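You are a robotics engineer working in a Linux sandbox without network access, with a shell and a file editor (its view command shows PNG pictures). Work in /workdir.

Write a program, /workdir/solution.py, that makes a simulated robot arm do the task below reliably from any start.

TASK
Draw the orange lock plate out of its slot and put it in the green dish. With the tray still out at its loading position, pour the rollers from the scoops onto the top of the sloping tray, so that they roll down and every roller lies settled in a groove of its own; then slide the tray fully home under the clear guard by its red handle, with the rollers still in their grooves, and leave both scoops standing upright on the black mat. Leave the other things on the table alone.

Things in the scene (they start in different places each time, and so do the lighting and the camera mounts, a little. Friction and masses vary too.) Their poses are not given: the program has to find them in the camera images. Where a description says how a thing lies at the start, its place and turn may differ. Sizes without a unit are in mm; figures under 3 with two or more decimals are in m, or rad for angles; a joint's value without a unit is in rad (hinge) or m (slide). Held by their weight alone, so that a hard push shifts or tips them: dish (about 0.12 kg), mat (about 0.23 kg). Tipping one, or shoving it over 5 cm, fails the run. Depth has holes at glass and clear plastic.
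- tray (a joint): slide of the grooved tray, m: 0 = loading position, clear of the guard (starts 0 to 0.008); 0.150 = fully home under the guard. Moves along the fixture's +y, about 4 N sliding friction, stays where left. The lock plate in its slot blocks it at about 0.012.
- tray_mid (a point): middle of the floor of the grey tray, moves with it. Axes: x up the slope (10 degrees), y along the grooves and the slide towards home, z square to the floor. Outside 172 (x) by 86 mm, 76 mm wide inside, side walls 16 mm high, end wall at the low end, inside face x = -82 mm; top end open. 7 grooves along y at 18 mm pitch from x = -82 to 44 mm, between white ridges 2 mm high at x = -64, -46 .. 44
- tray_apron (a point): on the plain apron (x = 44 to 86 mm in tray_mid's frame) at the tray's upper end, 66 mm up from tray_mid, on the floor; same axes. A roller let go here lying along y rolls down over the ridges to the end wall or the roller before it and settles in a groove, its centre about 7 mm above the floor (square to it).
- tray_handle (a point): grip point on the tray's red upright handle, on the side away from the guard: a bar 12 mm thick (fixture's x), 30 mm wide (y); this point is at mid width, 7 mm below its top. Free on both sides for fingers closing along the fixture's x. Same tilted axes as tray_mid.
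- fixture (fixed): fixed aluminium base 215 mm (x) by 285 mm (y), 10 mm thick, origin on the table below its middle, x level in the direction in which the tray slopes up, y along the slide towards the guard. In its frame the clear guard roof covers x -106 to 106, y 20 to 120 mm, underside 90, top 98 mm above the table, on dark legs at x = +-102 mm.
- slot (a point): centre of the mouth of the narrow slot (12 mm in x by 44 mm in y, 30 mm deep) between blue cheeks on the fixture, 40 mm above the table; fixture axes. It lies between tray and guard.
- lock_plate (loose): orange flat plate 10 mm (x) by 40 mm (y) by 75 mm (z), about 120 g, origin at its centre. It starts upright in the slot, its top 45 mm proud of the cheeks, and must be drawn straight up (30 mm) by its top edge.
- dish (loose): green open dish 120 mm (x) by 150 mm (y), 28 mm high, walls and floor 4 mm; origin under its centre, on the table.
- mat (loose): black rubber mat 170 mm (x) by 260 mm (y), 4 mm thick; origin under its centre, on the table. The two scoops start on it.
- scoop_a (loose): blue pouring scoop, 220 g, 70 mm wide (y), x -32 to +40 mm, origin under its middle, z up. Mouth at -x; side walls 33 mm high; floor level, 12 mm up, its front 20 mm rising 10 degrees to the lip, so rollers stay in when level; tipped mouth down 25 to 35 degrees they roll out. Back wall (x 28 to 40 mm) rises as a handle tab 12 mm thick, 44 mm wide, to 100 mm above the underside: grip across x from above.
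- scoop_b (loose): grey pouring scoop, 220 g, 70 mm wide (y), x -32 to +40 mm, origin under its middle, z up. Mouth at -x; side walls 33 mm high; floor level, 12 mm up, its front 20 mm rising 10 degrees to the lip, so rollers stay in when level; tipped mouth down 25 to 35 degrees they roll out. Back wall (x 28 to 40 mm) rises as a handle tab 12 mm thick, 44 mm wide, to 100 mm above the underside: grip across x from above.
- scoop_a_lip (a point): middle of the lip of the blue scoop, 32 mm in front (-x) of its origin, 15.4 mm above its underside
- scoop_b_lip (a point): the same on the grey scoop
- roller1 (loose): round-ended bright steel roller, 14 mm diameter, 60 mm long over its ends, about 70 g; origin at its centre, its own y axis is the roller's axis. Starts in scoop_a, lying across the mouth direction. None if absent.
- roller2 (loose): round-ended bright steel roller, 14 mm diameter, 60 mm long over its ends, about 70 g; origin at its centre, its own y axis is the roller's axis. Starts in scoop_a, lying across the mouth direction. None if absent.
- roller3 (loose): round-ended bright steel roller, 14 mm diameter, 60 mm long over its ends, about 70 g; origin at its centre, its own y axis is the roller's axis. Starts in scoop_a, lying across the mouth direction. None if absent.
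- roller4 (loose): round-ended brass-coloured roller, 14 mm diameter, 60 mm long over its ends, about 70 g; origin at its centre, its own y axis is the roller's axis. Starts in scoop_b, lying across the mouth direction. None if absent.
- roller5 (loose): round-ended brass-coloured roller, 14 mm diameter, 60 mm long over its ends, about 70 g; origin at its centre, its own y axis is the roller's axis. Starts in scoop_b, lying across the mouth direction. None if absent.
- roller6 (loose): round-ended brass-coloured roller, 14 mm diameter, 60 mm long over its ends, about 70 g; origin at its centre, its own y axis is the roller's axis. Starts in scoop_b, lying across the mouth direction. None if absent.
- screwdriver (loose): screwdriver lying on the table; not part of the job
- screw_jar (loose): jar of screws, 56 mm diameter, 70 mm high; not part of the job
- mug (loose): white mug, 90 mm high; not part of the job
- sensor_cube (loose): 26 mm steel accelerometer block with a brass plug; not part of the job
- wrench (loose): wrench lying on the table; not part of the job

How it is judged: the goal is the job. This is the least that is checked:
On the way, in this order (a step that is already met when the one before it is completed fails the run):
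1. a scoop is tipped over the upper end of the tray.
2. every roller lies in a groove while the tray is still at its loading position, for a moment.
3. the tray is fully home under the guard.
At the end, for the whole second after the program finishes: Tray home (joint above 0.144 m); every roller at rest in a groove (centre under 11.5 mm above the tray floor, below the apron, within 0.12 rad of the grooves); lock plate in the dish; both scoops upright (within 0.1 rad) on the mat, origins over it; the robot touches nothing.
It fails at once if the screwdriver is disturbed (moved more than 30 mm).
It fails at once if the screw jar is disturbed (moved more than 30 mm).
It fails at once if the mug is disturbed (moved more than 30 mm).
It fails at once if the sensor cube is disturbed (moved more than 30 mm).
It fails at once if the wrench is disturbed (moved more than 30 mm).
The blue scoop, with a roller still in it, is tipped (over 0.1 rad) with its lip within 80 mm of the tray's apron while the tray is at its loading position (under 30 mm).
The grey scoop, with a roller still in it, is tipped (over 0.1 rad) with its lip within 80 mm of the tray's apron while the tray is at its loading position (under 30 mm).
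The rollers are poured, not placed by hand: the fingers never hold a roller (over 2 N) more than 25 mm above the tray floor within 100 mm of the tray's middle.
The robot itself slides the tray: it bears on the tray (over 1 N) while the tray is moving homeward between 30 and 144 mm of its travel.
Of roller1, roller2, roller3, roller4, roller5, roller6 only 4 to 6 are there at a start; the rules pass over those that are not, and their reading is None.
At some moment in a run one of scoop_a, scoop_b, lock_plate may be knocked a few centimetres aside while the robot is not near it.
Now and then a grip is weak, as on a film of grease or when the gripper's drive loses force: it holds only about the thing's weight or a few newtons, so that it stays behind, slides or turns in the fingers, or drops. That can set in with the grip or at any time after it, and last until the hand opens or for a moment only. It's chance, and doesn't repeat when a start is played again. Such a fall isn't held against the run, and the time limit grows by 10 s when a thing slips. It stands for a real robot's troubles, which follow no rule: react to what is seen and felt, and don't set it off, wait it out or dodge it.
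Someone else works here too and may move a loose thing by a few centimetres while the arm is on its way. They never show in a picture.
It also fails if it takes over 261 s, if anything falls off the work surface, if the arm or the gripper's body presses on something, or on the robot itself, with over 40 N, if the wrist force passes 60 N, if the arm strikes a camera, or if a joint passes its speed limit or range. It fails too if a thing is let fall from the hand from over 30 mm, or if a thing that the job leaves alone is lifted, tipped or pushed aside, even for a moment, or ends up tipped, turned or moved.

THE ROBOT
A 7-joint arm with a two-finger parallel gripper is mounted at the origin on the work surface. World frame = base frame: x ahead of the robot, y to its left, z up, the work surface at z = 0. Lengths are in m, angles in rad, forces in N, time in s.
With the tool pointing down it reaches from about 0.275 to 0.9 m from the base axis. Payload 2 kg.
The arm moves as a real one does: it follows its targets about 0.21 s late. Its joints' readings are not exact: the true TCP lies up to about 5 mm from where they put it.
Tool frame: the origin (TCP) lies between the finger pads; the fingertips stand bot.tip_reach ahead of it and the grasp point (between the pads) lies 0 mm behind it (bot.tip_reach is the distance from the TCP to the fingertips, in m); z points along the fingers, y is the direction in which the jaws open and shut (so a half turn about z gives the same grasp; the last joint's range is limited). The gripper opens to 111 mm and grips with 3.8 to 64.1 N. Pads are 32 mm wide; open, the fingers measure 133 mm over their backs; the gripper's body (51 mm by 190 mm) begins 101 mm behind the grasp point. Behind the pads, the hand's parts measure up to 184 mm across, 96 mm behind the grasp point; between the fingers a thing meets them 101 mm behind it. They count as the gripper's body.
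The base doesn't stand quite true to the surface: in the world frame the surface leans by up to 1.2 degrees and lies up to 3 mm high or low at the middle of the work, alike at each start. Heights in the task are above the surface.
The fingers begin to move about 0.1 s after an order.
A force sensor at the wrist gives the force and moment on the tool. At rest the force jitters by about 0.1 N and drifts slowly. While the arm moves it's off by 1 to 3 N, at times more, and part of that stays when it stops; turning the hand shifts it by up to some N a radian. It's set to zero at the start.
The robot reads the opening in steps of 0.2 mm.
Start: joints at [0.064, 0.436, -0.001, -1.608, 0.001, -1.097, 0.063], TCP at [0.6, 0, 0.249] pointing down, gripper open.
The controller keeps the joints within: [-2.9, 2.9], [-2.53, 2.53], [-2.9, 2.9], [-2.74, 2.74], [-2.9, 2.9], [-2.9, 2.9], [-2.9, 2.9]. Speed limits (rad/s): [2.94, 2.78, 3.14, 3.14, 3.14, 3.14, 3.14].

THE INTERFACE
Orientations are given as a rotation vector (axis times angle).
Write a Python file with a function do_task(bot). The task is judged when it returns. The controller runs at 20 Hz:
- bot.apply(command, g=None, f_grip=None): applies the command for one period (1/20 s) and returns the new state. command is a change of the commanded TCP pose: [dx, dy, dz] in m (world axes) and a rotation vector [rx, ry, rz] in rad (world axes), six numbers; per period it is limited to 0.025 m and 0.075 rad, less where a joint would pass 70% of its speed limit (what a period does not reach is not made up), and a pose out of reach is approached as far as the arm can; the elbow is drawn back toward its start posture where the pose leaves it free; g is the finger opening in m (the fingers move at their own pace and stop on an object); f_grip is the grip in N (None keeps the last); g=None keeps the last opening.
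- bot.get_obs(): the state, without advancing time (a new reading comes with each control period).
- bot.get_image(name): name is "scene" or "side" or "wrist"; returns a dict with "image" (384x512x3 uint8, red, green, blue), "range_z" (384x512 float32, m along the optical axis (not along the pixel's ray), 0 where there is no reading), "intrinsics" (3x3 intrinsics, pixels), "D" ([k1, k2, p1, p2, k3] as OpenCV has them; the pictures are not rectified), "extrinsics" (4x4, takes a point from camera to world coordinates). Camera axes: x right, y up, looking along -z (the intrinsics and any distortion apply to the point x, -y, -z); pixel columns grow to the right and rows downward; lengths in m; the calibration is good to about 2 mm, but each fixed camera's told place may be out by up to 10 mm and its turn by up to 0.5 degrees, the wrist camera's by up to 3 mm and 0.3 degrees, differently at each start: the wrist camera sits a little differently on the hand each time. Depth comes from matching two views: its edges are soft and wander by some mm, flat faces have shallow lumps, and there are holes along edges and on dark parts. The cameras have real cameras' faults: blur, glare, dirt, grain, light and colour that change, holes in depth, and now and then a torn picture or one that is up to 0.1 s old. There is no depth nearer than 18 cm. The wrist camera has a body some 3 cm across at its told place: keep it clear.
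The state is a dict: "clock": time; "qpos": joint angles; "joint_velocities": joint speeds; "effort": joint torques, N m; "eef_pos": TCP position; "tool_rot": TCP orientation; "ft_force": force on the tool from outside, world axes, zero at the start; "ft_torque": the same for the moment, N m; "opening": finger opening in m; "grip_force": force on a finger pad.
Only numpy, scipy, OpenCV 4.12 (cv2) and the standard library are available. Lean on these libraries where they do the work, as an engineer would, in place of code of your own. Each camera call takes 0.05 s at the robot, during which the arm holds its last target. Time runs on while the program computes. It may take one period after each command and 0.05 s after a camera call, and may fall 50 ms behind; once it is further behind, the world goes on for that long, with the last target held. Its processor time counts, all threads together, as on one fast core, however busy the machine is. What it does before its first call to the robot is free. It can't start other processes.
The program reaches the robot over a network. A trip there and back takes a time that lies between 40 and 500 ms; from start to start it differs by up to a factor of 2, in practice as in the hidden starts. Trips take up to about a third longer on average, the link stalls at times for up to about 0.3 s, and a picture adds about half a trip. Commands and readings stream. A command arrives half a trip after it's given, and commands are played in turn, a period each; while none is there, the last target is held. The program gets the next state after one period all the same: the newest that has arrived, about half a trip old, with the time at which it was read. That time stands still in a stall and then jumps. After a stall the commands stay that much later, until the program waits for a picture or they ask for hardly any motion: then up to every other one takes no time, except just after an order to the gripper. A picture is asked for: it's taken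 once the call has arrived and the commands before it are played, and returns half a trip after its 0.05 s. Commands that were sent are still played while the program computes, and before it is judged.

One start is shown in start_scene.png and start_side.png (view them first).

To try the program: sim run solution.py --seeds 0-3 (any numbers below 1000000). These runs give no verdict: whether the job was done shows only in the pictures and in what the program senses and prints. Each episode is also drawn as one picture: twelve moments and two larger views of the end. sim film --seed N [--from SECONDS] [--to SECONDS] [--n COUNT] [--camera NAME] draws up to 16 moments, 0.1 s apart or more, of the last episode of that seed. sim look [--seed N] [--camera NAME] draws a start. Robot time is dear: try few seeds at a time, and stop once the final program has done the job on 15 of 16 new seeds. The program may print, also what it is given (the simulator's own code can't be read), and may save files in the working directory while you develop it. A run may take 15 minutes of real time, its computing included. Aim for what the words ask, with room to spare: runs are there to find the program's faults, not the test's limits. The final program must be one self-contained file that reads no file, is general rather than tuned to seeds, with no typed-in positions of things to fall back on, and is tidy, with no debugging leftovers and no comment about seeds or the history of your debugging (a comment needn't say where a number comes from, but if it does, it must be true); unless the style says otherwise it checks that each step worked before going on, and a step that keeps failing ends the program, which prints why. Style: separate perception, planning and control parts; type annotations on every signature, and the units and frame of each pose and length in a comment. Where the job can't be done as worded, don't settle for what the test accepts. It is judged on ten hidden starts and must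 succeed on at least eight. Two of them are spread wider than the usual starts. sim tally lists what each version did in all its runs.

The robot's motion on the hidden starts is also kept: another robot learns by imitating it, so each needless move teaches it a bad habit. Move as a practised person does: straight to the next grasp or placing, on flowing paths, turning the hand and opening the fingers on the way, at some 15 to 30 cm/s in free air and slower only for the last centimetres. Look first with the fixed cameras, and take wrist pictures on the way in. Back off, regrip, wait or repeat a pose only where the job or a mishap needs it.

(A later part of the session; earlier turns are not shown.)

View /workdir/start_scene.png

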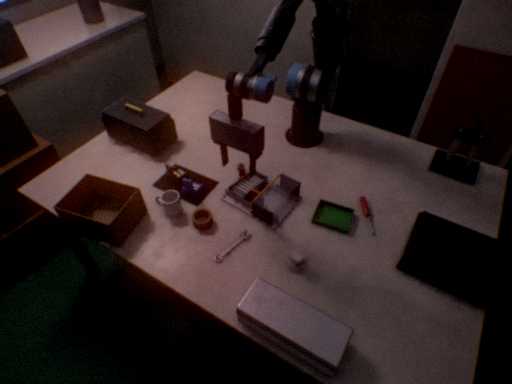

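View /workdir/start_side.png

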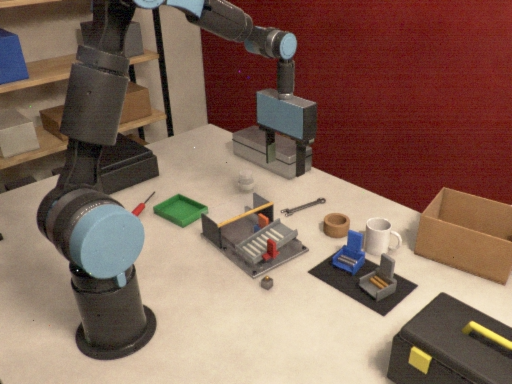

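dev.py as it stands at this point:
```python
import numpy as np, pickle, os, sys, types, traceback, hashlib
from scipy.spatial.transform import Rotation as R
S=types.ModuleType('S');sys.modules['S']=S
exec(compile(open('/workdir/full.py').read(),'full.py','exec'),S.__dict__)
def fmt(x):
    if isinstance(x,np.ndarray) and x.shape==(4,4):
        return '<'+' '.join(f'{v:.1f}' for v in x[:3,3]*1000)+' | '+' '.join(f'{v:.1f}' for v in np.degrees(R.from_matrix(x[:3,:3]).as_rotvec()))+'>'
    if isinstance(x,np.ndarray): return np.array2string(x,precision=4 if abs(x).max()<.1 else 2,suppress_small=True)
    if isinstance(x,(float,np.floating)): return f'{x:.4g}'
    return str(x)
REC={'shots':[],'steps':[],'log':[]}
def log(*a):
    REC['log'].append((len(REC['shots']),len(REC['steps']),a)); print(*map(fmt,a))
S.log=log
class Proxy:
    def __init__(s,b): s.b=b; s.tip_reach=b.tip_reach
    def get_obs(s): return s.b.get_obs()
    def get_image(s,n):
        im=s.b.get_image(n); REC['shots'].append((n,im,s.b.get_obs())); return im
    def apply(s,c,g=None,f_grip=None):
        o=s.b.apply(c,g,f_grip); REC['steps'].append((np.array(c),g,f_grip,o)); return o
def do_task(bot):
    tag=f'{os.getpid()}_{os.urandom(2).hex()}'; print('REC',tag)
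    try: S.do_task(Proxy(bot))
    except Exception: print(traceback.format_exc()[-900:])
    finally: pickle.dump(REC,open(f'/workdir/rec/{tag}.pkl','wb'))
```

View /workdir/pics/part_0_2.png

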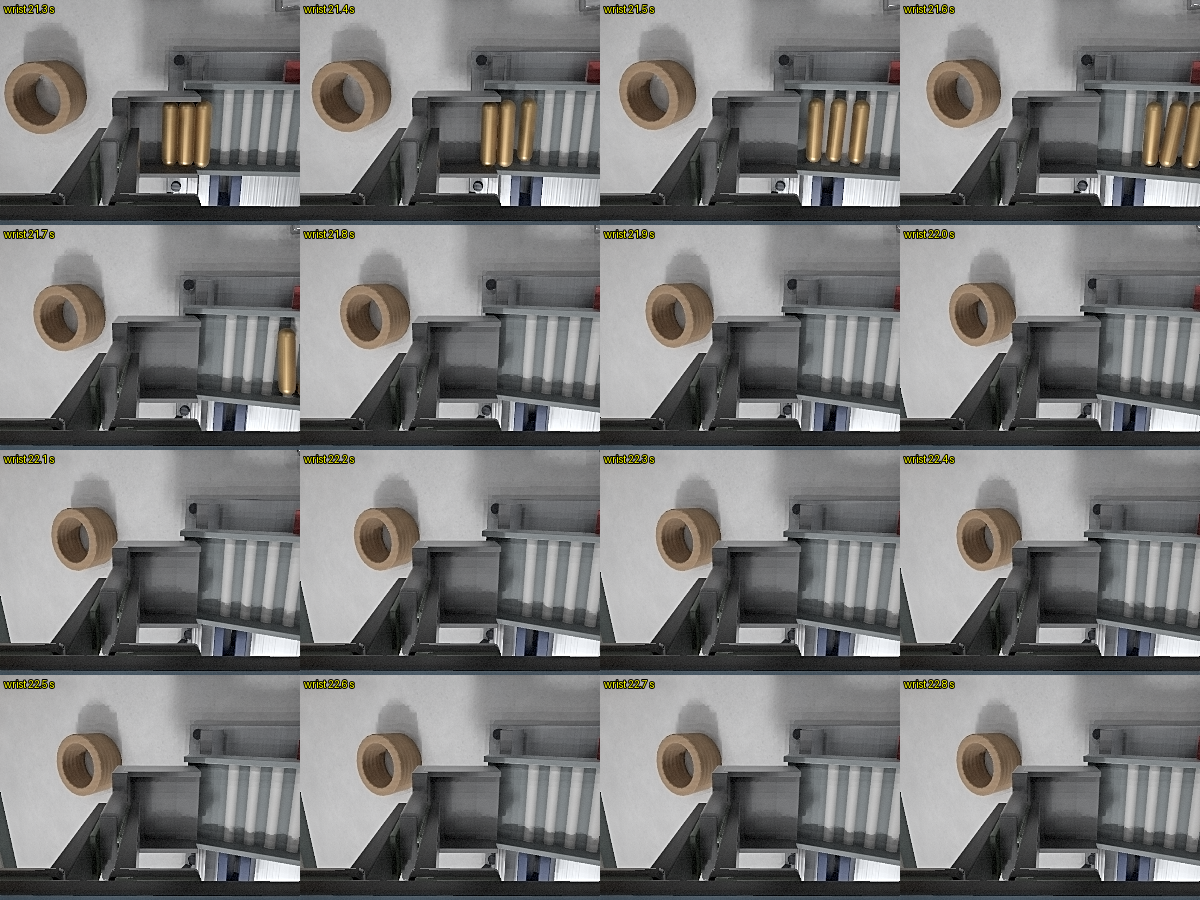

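```bash
cd /workdir; which gcc cc g++ clang tcc; python3 -c "import numba" ; cat > t5.py <<'E'
import pickle,numpy as np,sys
from dev import S
np.set_printoptions(precision=1,suppress=True,linewidth=200)
d=pickle.load(open(f'rec/s{sys.argv[1]}.pkl','rb'))
p=d['steps'][0][3]['eef_pos'].copy()
for k,(c,g,f,o) in enumerate(d['steps']):
    p=p+c[:3]
    if float(sys.argv[2])<=o['clock']<=float(sys.argv[3]): print(k,f"{o['clock']:.2f}",p*1000,(o['eef_pos']-p)*1000,o['ft_force'],np.round(o['ft_torque']*100),f"{o['opening']*1000:.1f} {o['grip_force']:.1f}",g)
E
python3 t5.py 2 3.9 6.3; echo; python3 t5.py 2 45.5 48.8;echo; python3 t5.py 2 9 11.3
```

```text
52 3.90 [545.2  34.3 221.7] [ 2.1  2.6 18.6] [-1.8 -0.6  0.6] [0. 0. 0.] 42.0 0.0 None
53 3.96 [544.3  32.7 210.9] [ 3.1  4.3 28.4] [-1.6 -0.5  0.5] [ 0. -1.  2.] 42.0 0.0 None
54 4.01 [543.2  30.8 198.3] [ 4.2  6.1 39.4] [-1.1  0.   0.5] [ 1. -0.  2.] 42.0 0.0 None
55 4.05 [542.1  28.7 184.8] [ 5.4  7.8 50.4] [-0.4 -1.2  0.5] [ 2. -1.  2.] 42.0 0.0 None
56 4.11 [540.9  26.7 171.1] [ 6.3  8.7 58.2] [-2.1 -0.7  1.4] [ 1. -1.  1.] 42.0 0.0 None
57 4.15 [539.8  24.7 157.6] [ 6.9  9.5 65.7] [-3.1 -0.3  1.3] [ 1. -1.  2.] 42.0 0.0 None
58 4.20 [538.8  23.  144.6] [ 7.2  9.6 69.5] [-2.3 -0.1  1.5] [-0. -1.  1.] 42.0 0.0 None
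59 4.26 [538.   21.5 132.5] [ 7.   9.1 68.9] [-0.  -0.4  0.8] [-0. -2.  1.] 42.0 0.0 None
60 4.28 [537.4  20.4 121.6] [ 7.1  9.4 73.9] [-0.8  0.5  0.8] [ 0. -0.  1.] 42.0 0.0 None
61 4.34 [537.   19.8 111.8] [ 6.1  7.9 69.1] [-1.3 -0.5  0.4] [-0. -2.  1.] 42.0 0.0 None
62 4.41 [536.8  19.4 103.3] [ 4.7  5.8 60.4] [-3.6 -0.8 -0.5] [-2.  0.  0.] 42.0 0.0 None
63 4.43 [536.7  19.3  96.1] [ 4.2  5.  61.3] [-2.5 -0.8 -0.3] [-0. -2.  1.] 42.0 0.0 None
64 4.51 [536.7  19.3  90.1] [ 2.6  2.7 49.1] [-3.9 -0.1  1.2] [-1. -2.  3.] 42.0 0.0 None
65 4.55 [536.7  19.3  85.2] [ 1.9  1.6 44.7] [-2.2 -0.2 -0.8] [-1. -2.  2.] 42.0 0.0 None
66 4.60 [536.7  19.3  81.2] [ 1.2  0.7 38.5] [-1.6 -0.9  0.1] [-1.  0.  2.] 42.0 0.0 None
67 4.66 [536.7  19.3  78.1] [ 0.5 -0.1 31.2] [-2.  -0.7  0.4] [-1. -3.  0.] 42.0 0.0 None
68 4.70 [536.7  19.3  75.7] [ 0.2 -0.4 27.1] [-1.8 -1.4  0.6] [-1. -2.  3.] 42.0 0.0 None
69 4.73 [536.7  19.3  73.9] [ 0.  -0.6 24.2] [-0.9 -1.1  0.7] [-1. -1.  1.] 42.0 0.0 None
70 4.73 [536.7  19.3  72.7] [ 0.  -0.6 25.4] [-0.9 -1.1  0.7] [-1. -1.  1.] 42.0 0.0 None
71 4.73 [536.7  19.3  72.1] [ 0.  -0.6 26. ] [-0.9 -1.1  0.7] [-1. -1.  1.] 42.0 0.0 None
72 4.90 [536.7  19.3  71.8] [ 0.3 -0.4 10.9] [-1.9 -0.9 -0.3] [ 1. -2.  3.] 42.0 0.0 None
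73 4.96 [536.7  19.3  71.8] [ 0.4 -0.1  7.9] [-2.4 -0.8 -0.7] [ 1. -2.  2.] 42.0 0.0 None
74 5.00 [536.7  19.3  71.8] [ 0.4 -0.   6.3] [-2.3 -0.6 -1.4] [-0. -2.  1.] 42.0 0.0 None
75 5.06 [536.7  19.3  71.8] [0.6 0.1 4.9] [-2.1 -0.7 -0.4] [-0. -3.  1.] 42.0 0.0 None
76 5.10 [536.7  19.3  71.8] [0.7 0.2 4.2] [-1.5 -0.9 -0.6] [ 1. -1.  2.] 42.0 0.0 0.0
77 5.15 [536.7  19.3  71.8] [0.9 0.2 3.4] [-2.1 -1.  -0.1] [ 0. -3.  2.] 42.0 0.0 None
78 5.21 [536.7  19.3  71.8] [0.9 0.3 2.7] [-2.  -0.9 -0.2] [ 0. -2.  4.] 42.0 0.0 None
79 5.25 [536.7  19.3  71.8] [0.8 0.3 2.2] [-1.9 -0.5  0.2] [ 1. -1.  1.] 42.0 0.0 None
80 5.30 [536.7  19.3  71.8] [0.7 0.3 1.8] [-2.1 -0.5 -0.1] [ 1. -1.  0.] 42.0 0.0 None
81 5.36 [536.7  19.3  71.8] [0.7 0.2 1.4] [-2.1 -0.5  0.1] [ 0. -3.  3.] 39.9 0.0 None
82 5.40 [536.7  19.3  71.8] [0.6 0.1 1.2] [-2.2 -0.3  0.3] [ 0. -3.  1.] 32.2 0.0 None
83 5.43 [536.7  19.3  71.8] [0.6 0.1 1. ] [-2.2 -0.4  0.4] [ 1. -2.  2.] 24.2 0.0 None
84 5.49 [536.7  19.3  71.8] [ 0.7 -0.   0.7] [-1.4 -0.1 -1.2] [  5. -59.  16.] 10.0 21.0 None
85 5.56 [536.7  19.3  71.8] [ 0.9 -0.1  0.6] [-4.   0.5 11.4] [29. 39.  4.] 10.0 20.0 None
86 5.60 [536.7  19.3  71.9] [ 0.9 -0.1  0.5] [-3.6  0.4  9.5] [23. 40.  5.] 10.0 20.0 None
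87 5.64 [536.7  19.3  72.3] [ 0.9 -0.1  0.1] [-3.1  0.3  8.9] [21. 26.  3.] 10.0 20.0 None
88 5.71 [536.7  19.3  73.3] [ 0.9 -0.1 -0.9] [-2.2 -0.2  7.2] [15.  3.  5.] 10.0 20.0 None
89 5.76 [536.7  19.3  75.2] [ 0.9 -0.1 -2.8] [-2.4 -0.   7.7] [16. 10.  2.] 10.0 20.0 None
90 5.79 [536.7  19.3  78.4] [ 0.9 -0.1 -6. ] [-2.5 -0.   7.5] [16.  8.  3.] 10.0 20.0 None
91 5.86 [536.7  19.3  82.9] [  0.9  -0.1 -10.5] [-2.5 -0.2  7.2] [15.  4.  3.] 10.0 20.0 None
92 5.90 [536.7  19.3  88.6] [  0.9  -0.1 -16.2] [-2.2 -0.2  5.5] [13. -1.  2.] 10.0 20.0 None
93 5.96 [536.7  19.3  95.3] [  0.8  -0.1 -22.9] [-1.5 -0.4 -0.5] [  3. -27.   2.] 10.0 20.0 None
94 6.01 [536.7  19.3 102.7] [  0.8  -0.1 -30.1] [-1.1 -0.7 -1.6] [ -4. -34.   3.] 10.0 20.0 None
95 6.05 [536.7  19.3 110.5] [  0.8  -0.1 -37.2] [-1.1 -0.5 -1.5] [ -7. -43.   3.] 10.0 20.0 None
96 6.11 [536.7  19.3 118.5] [  0.6  -0.3 -43.2] [ 1.4 -1.  -2.9] [-12. -93.   8.] 10.0 20.0 None
97 6.15 [536.7  19.3 126.5] [  0.6  -0.4 -48.9] [ 1.8 -0.6 -3.2] [ -15. -106.    8.] 10.0 20.0 None
98 6.20 [536.7  19.4 134.5] [  0.6  -0.5 -52.9] [ 2.4 -0.9 -3.5] [ -18. -109.    9.] 10.0 20.0 None
99 6.25 [536.7  20.  142.6] [  0.6  -1.1 -55.9] [ 1.6 -2.3 -2.7] [ -19. -105.   10.] 10.0 20.0 None
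100 6.30 [536.8  21.5 151. ] [  0.5  -2.6 -58.1] [ 2.4 -1.7 -2.9] [-16. -98.   9.] 10.0 20.0 None

838 45.61 [ 444.3 -104.6   78.9] [ 1.8 -0.3  1.3] [-0.2 -0.4  7.4] [ 19. -34.  17.] 11.9 12.0 None
839 45.67 [ 444.3 -104.6   78.9] [ 1.8 -0.3  1.3] [ 1.1 -1.1  4.6] [ -0. -63.  18.] 11.9 12.0 None
840 45.71 [ 444.4 -104.5   78.9] [ 1.8 -0.4  1.3] [ 1.3 -1.1  5.4] [  3. -66.  17.] 11.9 12.0 None
841 45.76 [ 444.4 -104.1   78.9] [ 1.7 -0.9  1.3] [ 0.9 -0.7  7. ] [  7. -56.  17.] 11.9 12.0 None
842 45.81 [ 444.6 -103.    78.9] [ 1.5 -1.9  1.3] [ 0.6 -0.6  7.8] [  9. -49.  16.] 11.9 12.0 None
843 45.87 [ 445.  -101.    78.9] [ 1.2 -3.9  1.3] [ 0.6 -0.8  7.4] [  9. -48.  15.] 11.9 12.0 None
844 45.92 [445.5 -98.1  78.9] [ 0.7 -6.9  1.3] [ 0.6 -0.7  7.3] [  8. -51.  17.] 11.9 12.0 None
845 45.96 [446.1 -94.2  78.9] [  0.  -10.7   1.2] [ 0.5 -0.7  7.6] [ 11. -48.  15.] 11.9 12.0 None
846 46.02 [446.9 -89.7  79. ] [ -0.7 -15.2   1.2] [ 0.4 -1.1  7.6] [  2. -46.  16.] 11.9 12.0 None
847 46.06 [447.7 -84.9  79. ] [ -1.6 -20.    1.2] [ 0.7 -1.8  5.4] [-22. -49.  18.] 11.9 11.9 None
848 46.11 [448.6 -79.9  79. ] [ -2.4 -24.9   1.2] [ 0.5 -5.2  5.4] [-91. -50.  15.] 11.9 12.0 None
849 46.16 [449.4 -75.   79. ] [ -3.2 -29.6   1.2] [ 1.4 -6.4  3.6] [-106.  -67.   17.] 11.9 12.0 None
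850 46.21 [450.2 -70.1  79. ] [ -3.9 -33.7   1.2] [ 1.7 -6.   3.7] [-109.  -68.   19.] 12.1 12.0 None
851 46.26 [451.1 -65.2  79. ] [ -4.5 -36.9   1.2] [ 0.3 -6.8  3.8] [-112.  -53.   22.] 12.1 12.0 None
852 46.32 [451.9 -60.2  79.1] [ -4.7 -38.6   1.2] [-1.1 -6.1  3.2] [-106.  -24.   23.] 12.1 12.0 None
853 46.36 [452.8 -55.3  79.1] [ -5.1 -40.6   1.2] [-1.4 -6.5  3.9] [-106.   -9.   23.] 12.1 12.0 None
854 46.42 [453.6 -50.4  79.1] [ -5.1 -40.8   1.2] [-2.5 -6.3  4.9] [-106.   -6.   22.] 12.1 12.0 None
855 46.46 [454.4 -45.4  79.1] [ -5.3 -42.    1.2] [-1.5 -7.5  5.2] [-104.   -4.   23.] 12.1 12.0 None
856 46.51 [455.3 -40.5  79.1] [ -5.4 -42.2   1.2] [-2.3 -6.1  5.2] [-105.   -7.   21.] 11.9 12.0 None
857 46.55 [456.1 -35.6  79.1] [ -5.5 -43.1   1.2] [-2.  -5.9  4.9] [-105.  -13.   21.] 11.9 12.0 None
858 46.61 [457.  -30.7  79.2] [ -5.4 -42.4   1.2] [-0.5 -6.8  5.3] [-108.  -36.   18.] 11.9 12.0 None
859 46.67 [457.8 -25.7  79.2] [ -5.2 -41.6   1.2] [ 0.5 -6.3  4.1] [-113.  -62.   15.] 11.9 12.0 None
860 46.71 [458.6 -20.8  79.2] [ -5.4 -42.4   1.2] [-0.3 -6.7  6. ] [-109.  -48.   17.] 11.9 12.0 None
861 46.77 [459.5 -15.9  79.2] [ -5.2 -41.6   1.2] [-1.6 -5.7  7.8] [-107.  -31.   17.] 11.9 12.0 None
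862 46.81 [460.3 -10.9  79.2] [ -5.4 -42.4   1.2] [-1.3 -6.6  7.2] [-107.  -35.   16.] 11.9 12.0 None
863 46.86 [461.2  -6.   79.3] [ -5.4 -42.5   1.2] [-1.2 -6.5  7.2] [-107.  -36.   17.] 11.9 12.0 None
864 46.92 [462.   -1.1  79.3] [ -5.2 -41.6   1.2] [ 0.2 -6.6  6.8] [-107.  -35.   17.] 11.9 12.0 None
865 46.97 [462.8   3.8  79.3] [ -5.2 -41.6   1.2] [-0.2 -6.8  7.7] [-108.  -36.   16.] 11.9 12.0 None
866 47.02 [463.7   8.7  79.3] [ -5.2 -41.6   1.2] [ 0.7 -6.3  7.7] [-108.  -34.   16.] 11.9 12.0 None
867 47.06 [464.4  13.3  79.3] [ -5.3 -42.    1.2] [ 0.5 -5.3  8. ] [-108.  -37.   16.] 11.9 12.0 None
868 47.11 [465.1  17.4  79.3] [ -5.2 -41.2   1.2] [-0.8 -5.5  6.6] [-109.  -37.   17.] 11.9 12.0 None
869 47.17 [465.7  20.9  79.3] [ -4.8 -39.    1.3] [-1.3 -5.2  6.6] [-110.  -39.   18.] 11.9 12.0 None
870 47.21 [466.2  23.7  79.4] [ -4.6 -37.7   1.3] [-0.4 -5.6  6.9] [-110.  -37.   14.] 11.9 12.0 None
871 47.26 [466.6  25.9  79.4] [ -4.1 -35.    1.3] [-0.7 -6.2  7.5] [-110.  -38.   17.] 11.9 12.0 None
872 47.32 [466.9  27.7  79.4] [ -3.4 -31.    1.3] [ 0.2 -6.   7.9] [-110.  -39.   16.] 11.9 12.0 None
873 47.37 [467.2  29.2  79.4] [ -2.8 -27.7   1.3] [-0.4 -6.6  7.7] [-109.  -39.   15.] 11.9 12.0 None
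874 47.42 [467.4  30.7  79.4] [ -2.3 -24.5   1.3] [-0.4 -6.4  8.8] [-108.  -39.   16.] 11.9 12.0 None
875 47.46 [467.7  32.2  79.4] [ -1.9 -22.3   1.3] [-0.5 -5.7  9.6] [-105.  -40.   12.] 11.9 12.0 None
876 47.49 [467.9  33.6  79.4] [ -1.7 -21.    1.3] [-0.9 -5.2  9.5] [-105.  -42.   13.] 11.9 12.0 None
877 47.56 [468.2  35.1  79.4] [ -1.1 -17.6   1.4] [-0.4 -5.4  9.5] [-100.  -42.   10.] 11.9 12.0 None
878 47.62 [468.4  36.6  79.4] [ -0.8 -15.6   1.4] [-0.3 -5.1  8.9] [-100.  -45.    9.] 11.9 12.0 None
879 47.67 [468.6  37.9  79.4] [ -0.6 -14.4   1.4] [-0.2 -5.1  9.4] [-100.  -45.    9.] 11.9 12.0 None
880 47.70 [468.8  39.   79.4] [ -0.5 -14.2   1.4] [-0.3 -4.8  9.9] [-98. -45.  11.] 11.9 12.0 None
881 47.76 [469.   39.9  79.4] [ -0.3 -12.9   1.4] [-0.7 -5.6  8.7] [-101.  -45.   12.] 11.9 12.0 None
882 47.82 [469.1  40.5  79.4] [ -0.1 -11.7   1.4] [-0.2 -5.7  9.1] [-103.  -47.   13.] 11.9 12.0 None
883 47.87 [469.1  40.8  79.4] [  0.1 -10.4   1.4] [-0.3 -5.   8.9] [-103.  -47.   13.] 11.9 12.0 None
884 47.90 [469.2  40.9  79.4] [ 0.3 -9.6  1.4] [-0.2 -4.9  8.9] [-104.  -44.   14.] 11.9 12.0 None
885 47.96 [469.2  40.9  79.4] [ 0.6 -7.9  1.4] [ 0.3 -5.4  8.5] [-102.  -46.   16.] 11.9 12.0 None
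886 48.01 [469.2  40.9  79.4] [ 0.8 -6.5  1.4] [ 0.3 -5.5  8.8] [-102.  -46.   16.] 11.9 12.0 None
887 48.06 [469.2  40.9  79.4] [ 1.  -5.2  1.4] [ 0.2 -5.5  8.7] [-100.  -46.   17.] 11.9 12.0 None
888 48.11 [469.2  40.9  79.4] [ 1.2 -4.1  1.4] [ 0.6 -5.7  9.1] [-98. -47.  15.] 11.9 12.0 None
889 48.17 [469.2  40.9  79.4] [ 1.3 -3.2  1.4] [  0.6 -11.6   8.7] [-240.  -57.   13.] 11.9 12.0 None
890 48.21 [469.2  40.9  79.4] [ 1.3 -3.2  1.4] [ 0.7 -9.4  7.2] [-191.  -63.   15.] 11.9 12.0 None
891 48.27 [469.2  40.9  79.4] [ 1.3 -3.2  1.4] [  0.7 -10.9   8.4] [-220.  -57.   17.] 11.9 12.0 None
892 48.32 [469.2  40.9  79.4] [ 1.3 -3.2  1.4] [  0.7 -10.8   7.9] [-220.  -55.   19.] 11.9 12.0 0.042
893 48.36 [469.2  40.9  79.4] [ 1.3 -3.2  1.4] [  0.8 -11.2   8.1] [-224.  -55.   19.] 11.9 12.0 None
894 48.42 [469.2  40.9  79.4] [ 1.3 -3.2  1.4] [  0.9 -11.1   8. ] [-226.  -54.   22.] 11.9 12.0 None
895 48.47 [469.2  40.9  79.4] [ 1.3 -3.2  1.4] [  0.7 -11.2   7.9] [-226.  -55.   20.] 11.9 12.0 None
896 48.50 [469.2  40.9  79.4] [ 0.8 -2.5  1.2] [-2.5 -0.1 -0.2] [5. 7. 2.] 15.2 0.0 None
897 48.56 [469.2  40.9  79.4] [ 0.2 -1.5  1. ] [-1.7 -1.   0.1] [-2. -2.  3.] 27.8 0.0 None
898 48.62 [469.2  40.9  79.4] [ 0.1 -0.9  0.8] [-1.8 -0.5 -0.3] [ 3. -2.  3.] 37.8 0.0 None
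899 48.66 [469.2  40.9  79.6] [ 0.1 -0.6  0.5] [-2.1 -0.5 -0.4] [ 3. -2.  4.] 40.2 0.0 None
900 48.72 [469.2  40.9  80.3] [ 0.  -0.4 -0.3] [-1.6 -0.6 -0.1] [ 1. -3.  1.] 41.5 0.0 None
901 48.75 [469.2  40.9  82. ] [ 0.  -0.3 -2.1] [-1.8 -0.7 -0.2] [-0. -3.  2.] 41.8 0.0 None

147 9.04 [536.1 304.6 129.9] [11.9  1.1 35.1] [-2.2 -0.8 -0.5] [ 5. 31.  3.] 10.0 20.0 None
148 9.09 [534.7 303.9 123.4] [12.1  1.2 36. ] [-2.4 -1.4 -1.1] [ 5. 38.  1.] 10.0 20.0 None
149 9.14 [533.3 303.2 116.9] [12.3  1.4 36.5] [-1.  -2.  -1.2] [ 7. 41.  3.] 10.0 20.0 None
150 9.18 [532.  302.5 110.3] [12.3  1.8 37.4] [-0.7 -0.3 -2.2] [ 9. 46.  2.] 10.0 20.0 None
151 9.24 [530.8 301.9 103.5] [10.7  2.2 35. ] [-1.2  0.4 -1.7] [10. 53.  2.] 10.0 20.0 None
152 9.29 [529.8 301.4  96.6] [ 8.7  2.4 33.4] [-1.4 -0.7 -1.1] [10. 60.  1.] 10.0 20.0 None
153 9.33 [529.1 301.   89.5] [ 6.8  2.4 33. ] [-0.8 -0.8 -1.2] [11. 67.  1.] 10.0 20.0 None
154 9.38 [528.7 300.8  82.7] [ 4.6  2.4 32.6] [-1.9 -1.  -0.9] [11. 74.  2.] 10.0 20.0 None
155 9.43 [528.5 300.7  76.4] [ 1.4  2.4 29.2] [-0.5  0.6 -0.8] [12. 84.  1.] 10.0 20.0 None
156 9.48 [528.4 300.6  70.9] [-0.8  2.6 27.2] [-2.8 -0.2 -2.9] [14. 91.  3.] 10.0 20.0 None
157 9.53 [528.4 300.6  66.3] [-2.5  2.9 24.9] [-2.2 -0.9 -2.9] [17. 95.  2.] 10.0 20.0 None
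158 9.58 [528.4 300.6  62.6] [-3.5  3.1 22.3] [-2.  -1.1 -3.1] [19. 99.  2.] 10.0 20.0 None
159 9.62 [528.4 300.6  59.8] [-3.8  3.2 21.3] [-3.1 -1.  -2.9] [ 18. 100.   3.] 10.0 20.0 None
160 9.62 [528.4 300.6  57.6] [-3.8  3.2 23.4] [-3.1 -1.  -2.9] [ 18. 100.   3.] 10.0 20.0 None
161 9.74 [528.4 300.6  56. ] [-3.3  2.8 13.1] [-1.7 -0.9 -2.9] [ 18. 101.   2.] 10.0 20.0 None
162 9.79 [528.4 300.6  55.1] [-2.7  2.4 10.7] [-2.5 -1.2 -2.4] [ 18. 101.   2.] 10.0 20.0 None
163 9.84 [528.4 300.6  54.6] [-1.9  1.9  8.7] [-2.  -0.9 -2.4] [ 15. 100.   4.] 10.0 20.0 None
164 9.88 [528.4 300.6  54.4] [-1.2  1.6  7.7] [-2.2 -0.5 -2.7] [ 17. 101.   3.] 10.0 20.0 None
165 9.93 [528.4 300.6  54.3] [-0.3  1.3  7.1] [-2.3 -1.1 -2.2] [17. 96.  5.] 10.0 20.0 None
166 9.97 [528.4 300.6  54.3] [0.3 0.9 6.6] [-1.9 -1.1 -1.3] [17. 95.  4.] 10.0 20.0 None
167 10.04 [528.4 300.6  54.3] [0.7 0.3 5.4] [-2.2 -0.2 -1.2] [17. 96.  2.] 10.0 20.0 None
168 10.08 [528.4 300.6  54.3] [ 0.7 -0.1  4.5] [-2.1 -0.6 -1.8] [15. 96.  3.] 10.0 20.0 None
169 10.12 [528.4 300.6  54.3] [ 0.6 -0.5  3.6] [-1.9 -1.1 -2.1] [16. 99.  3.] 10.0 20.0 0.034
170 10.18 [528.4 300.6  54.3] [ 0.6 -0.6  2.6] [-3.5 -0.9  0.8] [ 6. 61.  2.] 10.0 20.0 None
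171 10.23 [528.4 300.6  54.3] [ 0.8 -0.6  2.4] [-4.2 -1.1  4. ] [-9. 24. -8.] 10.0 20.0 None
172 10.28 [528.4 300.6  54.3] [ 1.  -0.5  2.4] [-3.8 -1.1  3.5] [-11.  31.  -9.] 10.0 20.0 None
173 10.33 [528.4 300.6  54.3] [ 1.  -0.4  2.3] [-2.  -0.7 -2.1] [17. 94.  4.] 11.0 0.3 None
174 10.39 [528.4 300.6  54.3] [0.8 0.1 1.6] [-2.3 -0.6 -1.4] [15. 90.  2.] 21.7 0.3 None
175 10.44 [528.4 300.6  54.3] [0.6 0.5 1.1] [-2.  -0.6 -1.4] [15. 86.  4.] 29.8 0.3 None
176 10.49 [528.4 300.6  54.3] [0.5 0.6 0.8] [-2.3 -0.8 -1.5] [15. 84.  3.] 32.6 0.2 None
177 10.53 [528.4 300.6  54.3] [0.5 0.5 0.8] [-2.1 -0.6 -1.5] [12. 85.  3.] 33.4 0.2 None
178 10.59 [528.3 300.7  54.5] [0.6 0.2 0.6] [-2.3 -0.7 -1.1] [14. 85.  4.] 33.8 0.2 None
179 10.63 [527.8 300.7  55. ] [1.1 0.  0.1] [-2.4 -0.7 -1.4] [15. 87.  3.] 34.0 0.2 None
180 10.68 [526.6 300.9  56.2] [ 2.3 -0.4 -1.3] [-2.3 -0.4 -1.1] [16. 87.  4.] 34.0 0.2 None
181 10.73 [524.4 301.3  58.5] [ 4.5 -0.8 -3.7] [-2.3 -0.4 -1.1] [15. 86.  3.] 34.0 0.2 None
182 10.78 [521.1 301.9  61.9] [ 7.8 -1.5 -7.2] [-2.3 -0.5 -1. ] [15. 87.  3.] 34.0 0.2 None
183 10.83 [517.  302.6  66.4] [ 11.9  -2.3 -11.8] [-2.3 -0.7 -1.1] [16. 85.  6.] 34.0 0.2 None
184 10.88 [512.7 303.4  71.7] [ 16.1  -3.3 -17. ] [-2.1 -0.6 -1.2] [14. 83.  4.] 34.0 0.2 None
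185 10.93 [509.2 304.2  77.7] [ 19.1  -4.3 -22.6] [-1.6 -1.2 -1.4] [11. 83.  1.] 34.0 0.2 None
186 10.98 [507.1 304.9  84. ] [ 20.   -4.6 -28.2] [-1.3 -0.5 -1.8] [13. 85.  3.] 34.0 0.2 None
187 11.04 [506.8 305.6  90.6] [ 18.   -4.8 -32.7] [-1.6 -0.6 -1.7] [15. 87.  4.] 34.0 0.2 None
188 11.08 [508.1 306.1  97.6] [ 14.4  -5.1 -37. ] [-2.  -0.8 -1.1] [15. 85.  1.] 34.0 0.2 None
189 11.13 [510.5 306.6 104.7] [  8.6  -5.2 -40.1] [-2.5 -0.2 -1.7] [14. 86.  2.] 34.0 0.2 None
190 11.19 [513.5 307.  111.9] [  1.1  -4.6 -42. ] [-2.9 -1.  -0.6] [12. 87. -0.] 34.0 0.2 None
191 11.23 [516.7 307.5 119.1] [ -5.   -4.1 -45.2] [-2.9 -0.1 -1.1] [18. 83.  7.] 34.0 0.0 None
192 11.29 [519.9 307.9 126.4] [-11.5  -3.6 -46.2] [-3.7 -0.1 -0.6] [12. 79.  2.] 34.0 0.0 None
which: no gcc in (/usr/local/sbin:/usr/local/bin:/usr/sbin:/usr/bin:/sbin:/bin)
which: no cc in (/usr/local/sbin:/usr/local/bin:/usr/sbin:/usr/bin:/sbin:/bin)
which: no g++ in (/usr/local/sbin:/usr/local/bin:/usr/sbin:/usr/bin:/sbin:/bin)
which: no clang in (/usr/local/sbin:/usr/local/bin:/usr/sbin:/usr/bin:/sbin:/bin)
which: no tcc in (/usr/local/sbin:/usr/local/bin:/usr/sbin:/usr/bin:/sbin:/bin)
Traceback (most recent call last):
  File "<string>", line 1, in <module>
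    import numba
ModuleNotFoundError: No module named 'numba'
```

```bash
cd /workdir; cat > t6.py <<'E'
import pickle,numpy as np,sys
from dev import S
np.set_printoptions(precision=3,suppress=True,linewidth=200)
for s in sys.argv[1:]:
  d=pickle.load(open(f'rec/s{s}.pkl','rb'))
  C=np.array([x[0][:3] for x in d['steps']]);P=np.array([x[3]['eef_pos'] for x in d['steps']]);t=np.array([x[3]['clock'] for x in d['steps']])
  p=P[0]+np.cumsum(C,0);n=26
  ok=[k for k in range(n,len(C)) if abs(t[k]-t[k-n]-n*.05)<.03]
  for ax in range(3):
    A=np.array([np.r_[C[k-n+1:k+1,ax][::-1],1] for k in ok]);b=(p-P)[ok,ax]
    D=np.diff(np.eye(n+1)[:n],2,axis=0)*.01
    h=np.linalg.lstsq(np.vstack([A,D]),np.r_[b,np.zeros(len(D))],rcond=None)[0];print(s,ax,h[:-1].round(2),(h[-1]*1000).round(1),h[:-1].sum()*.05)
E
python3 t6.py 1 2
```

```text
1 0 [ 0.99  1.03  1.05  1.01  0.9   0.72  0.51  0.31  0.15  0.05 -0.   -0.02 -0.02 -0.02 -0.02 -0.03 -0.05 -0.07 -0.07 -0.02  0.08  0.21  0.29  0.23 -0.02 -0.4 ] -0.7 0.33932684892678083
1 1 [ 0.79  0.91  1.02  1.09  1.06  0.88  0.59  0.27  0.01 -0.11 -0.1  -0.    0.08  0.11  0.09  0.04 -0.02 -0.1  -0.16 -0.13  0.06  0.36  0.59  0.5  -0.08 -1.01] -0.4 0.33732417619959737
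1 2 [ 1.    1.03  1.04  1.    0.9   0.73  0.54  0.35  0.2   0.09  0.02 -0.02 -0.04 -0.03 -0.    0.03  0.04  0.02 -0.03 -0.06 -0.06  0.    0.08  0.1   0.01 -0.17] -1.3 0.3380019758170165
2 0 [ 1.45  1.16  0.95  0.83  0.77  0.7   0.57  0.39  0.21  0.06 -0.03 -0.04 -0.01  0.04  0.08  0.08  0.04 -0.   -0.04 -0.04 -0.    0.07  0.13  0.13  0.03 -0.13] -0.0 0.36956003504803575
2 1 [ 1.19  0.97  0.84  0.83  0.88  0.86  0.7   0.44  0.16 -0.02 -0.07  0.01  0.13  0.24  0.28  0.27  0.2   0.06 -0.13 -0.27 -0.23  0.02  0.31  0.34 -0.11 -0.96] 2.4 0.3462172222037489
2 2 [ 1.24  1.09  1.    0.97  0.92  0.78  0.54  0.28  0.11  0.06  0.09  0.13  0.11  0.03 -0.04 -0.05  0.    0.07  0.09  0.05 -0.02 -0.09 -0.11 -0.07 -0.    0.06] -1.2 0.362210933891822
```

```bash
cd /workdir; cat > sim2d.py <<'E'
import numpy as np
f4=np.float32
r=.007;m=.07;I=.48*m*r*r;g=9.81;sl=np.radians(10)
def run(x,v,mu,T,finger=None,R=.0055,k=1.2e4,zeta=.8,dt=2.5e-4,mur=2e-5,muf=1.0,release=None,trace=None):
    """x (B,N) in the floor frame; finger(t)->(ex,ez) commanded edge, with .alpha,.W"""
    x=x.astype(f4).copy();B,N=x.shape;vx=v.astype(f4).copy();vz=x*0;w=-vx/r
    rx=np.clip(np.round((x+.064)/.018),0,6)*.018-.064
    z=np.maximum(r,.002-R+np.sqrt(np.maximum((R+r)**2-(x-rx)**2,0))).astype(f4)
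    mu=mu.astype(f4)[:,None];c=2*zeta*np.sqrt(k*m/2);ct=m/dt*.1
    if finger: fx,fz=[a.astype(f4).copy() for a in finger(0)];fvx=fx*0;fvz=fx*0;ca=np.cos(finger.alpha).astype(f4)[:,None];sa=np.sin(finger.alpha).astype(f4)[:,None]
    peak=np.zeros(B)
    def con(pen,nx,nz,ux,uz,spin,mu):
        N_=np.maximum(k*pen-c*(ux*nx+uz*nz),0)*(pen>0)
        vt=-ux*nz+uz*nx-spin*r; lim=mu*N_; ft=np.clip(-ct*vt,-lim,lim)
        return N_*nx-ft*nz,N_*nz+ft*nx,-ft*r,N_
    for i in range(int(T/dt)):
        Fx,Fz,Tq,Nn=con(r-z,0.,1.,vx,vz,w,mu)
        rx=np.clip(np.round((x+.064)/.018),0,6)*.018-.064;dx=x-rx;dz=z-(.002-R);d=np.sqrt(dx*dx+dz*dz)
        a,b,t,n2=con(R+r-d,dx/d,dz/d,vx,vz,w,mu);Fx+=a;Fz+=b;Tq+=t
        Tq-=np.clip(w*I/dt*.3,-mur*(Nn+n2),mur*(Nn+n2))
        a,b,t,_=con(-.075-x[:,:1],1.,0.,vx[:,:1],vz[:,:1],w[:,:1],mu);Fx[:,:1]+=a;Fz[:,:1]+=b;Tq[:,:1]+=t
        dx=x[:,1:]-x[:,:-1];dz=z[:,1:]-z[:,:-1];d=np.sqrt(dx*dx+dz*dz)
        a,b,t,_=con(2*r-d,dx/d,dz/d,vx[:,1:]-vx[:,:-1],vz[:,1:]-vz[:,:-1],w[:,1:]+w[:,:-1],mu)
        Fx[:,1:]+=a;Fz[:,1:]+=b;Tq[:,1:]+=t;Fx[:,:-1]-=a;Fz[:,:-1]-=b;Tq[:,:-1]+=t
        if finger:
            px=x-fx[:,None];pz=z-fz[:,None]
            u=px*ca-pz*sa;h=px*sa+pz*ca   # u: out of the uphill face, h: up the finger
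            du=u-np.clip(u,-finger.W,0);dh=np.minimum(h,0);d=np.sqrt(du*du+dh*dh)+1e-9
            a,b,t,_=con(r-d,(du*ca+dh*sa)/d,(-du*sa+dh*ca)/d,vx-fvx[:,None],vz-fvz[:,None],w,muf)
            Fx+=a;Fz+=b;Tq+=t
            if i%8==0: cx,cz=finger(i*dt)
            Gx=-a.sum(1);Gz=-b.sum(1)+np.maximum(np.maximum(0,.002-R+np.sqrt(np.maximum(R*R-((fx+.073)%.018-.009)**2,0)))-fz,0)*3e4
            fvx+=dt*(Gx+6e3*(cx-fx)-100*fvx)/.5;fvz+=dt*(Gz+1.2e4*(cz-fz)-150*fvz)/.5;fx+=dt*fvx;fz+=dt*fvz
            if i%20==0: peak=np.maximum(peak,np.hypot(6e3*(cx-fx)-100*fvx,1.2e4*(cz-fz)-150*fvz))
        on=1 if release is None else (i*dt>release)
        vx+=dt*(Fx/m-g*np.sin(sl))*on;vz+=dt*(Fz/m-g*np.cos(sl))*on;w+=dt*Tq/I*on
        x+=dt*vx*on;z+=dt*vz*on
        if trace is not None and i%400==0: trace.append((x.copy(),z.copy(),fx.copy(),fz.copy()))
    return x,z,peak
def own(x,z):
    gi=np.floor((x+.082)/.018); ok=(np.diff(gi,axis=1)>0)|(x[:,1:]>.1)
    return ok.all(1)&((z<.0078)|(x>.1)).all(1)&((x<.044)|(x>.1)).all(1)
if __name__=='__main__':
  np.set_printoptions(precision=0,suppress=True,linewidth=160)
  mus=np.array([.15,.3,.5,.8]*3)
  for name,gap in (('train',.07),('spaced',.25),('single',1.0)):
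   for zeta in (.8,.3):
    x=np.tile(.06+.02*np.arange(6),(12,1));rel=np.array([0,gap,2*gap,2*gap+1.2,3*gap+1.2,4*gap+1.2])[None].repeat(12,0)
    # waiting rollers are parked further up so that each starts from the apron
    v=-np.repeat([0.,.1,.2],4)[:,None]*np.ones(6)
    x=np.tile(.055+.0145*np.arange(6),(12,1))
    X,Z,_=run(x,v,mus,rel.max()+2,release=rel,zeta=zeta)
    print(name,zeta,own(X,Z).astype(int));print(X[[0,1,2,3]]*1000)
E
OMP_NUM_THREADS=1 python3 sim2d.py
```

```text
train 0.8 [0 0 0 0 0 0 0 0 0 0 0 0]
[[-75. -61. -47. -33. -19.  -3.]
 [-75. -61. -47. -33. -19.  -3.]
 [-75. -62. -37. -16.   5.  26.]
 [-46.  -7.  29.  48.  62.  76.]]
train 0.3 [0 0 0 0 0 0 0 0 0 0 0 0]
[[-75. -61. -47. -33. -19.  -3.]
 [-75. -61. -47. -33. -19.  -3.]
 [-74. -61. -46. -25.  -4.  18.]
 [-46. -13.  12.  37.  52.  67.]]
spaced 0.8 [0 0 0 0 0 0 0 1 0 0 0 0]
[[-75. -61. -47. -33. -19.  -3.]
 [-75. -61. -47. -33. -19.  -3.]
 [-75. -61. -47. -34. -20.  -6.]
 [-75. -51.  -8.  30.  49.  63.]]
spaced 0.3 [0 0 0 0 0 0 0 0 0 0 0 0]
[[-75. -64. -53. -39. -21.  -3.]
 [-75. -61. -47. -33. -19.  -3.]
 [-75. -61. -47. -33. -19.  -3.]
 [-72. -58. -27.   2.  26.  45.]]
single 0.8 [0 0 0 0 0 1 1 1 0 1 1 1]
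[[-75. -61. -47. -33. -19.  -3.]
 [-75. -61. -47. -33. -19.  -3.]
 [-75. -61. -47. -33. -19.  -3.]
 [-75. -57. -43. -29.  46.  60.]]
single 0.3 [0 0 0 0 0 0 0 1 0 0 1 1]
[[-75. -61. -47. -33. -19.  -3.]
 [-75. -61. -47. -33. -19.  -3.]
 [-75. -61. -47. -33. -19.  -3.]
 [-75. -62. -48. -34. -20.  17.]]
```

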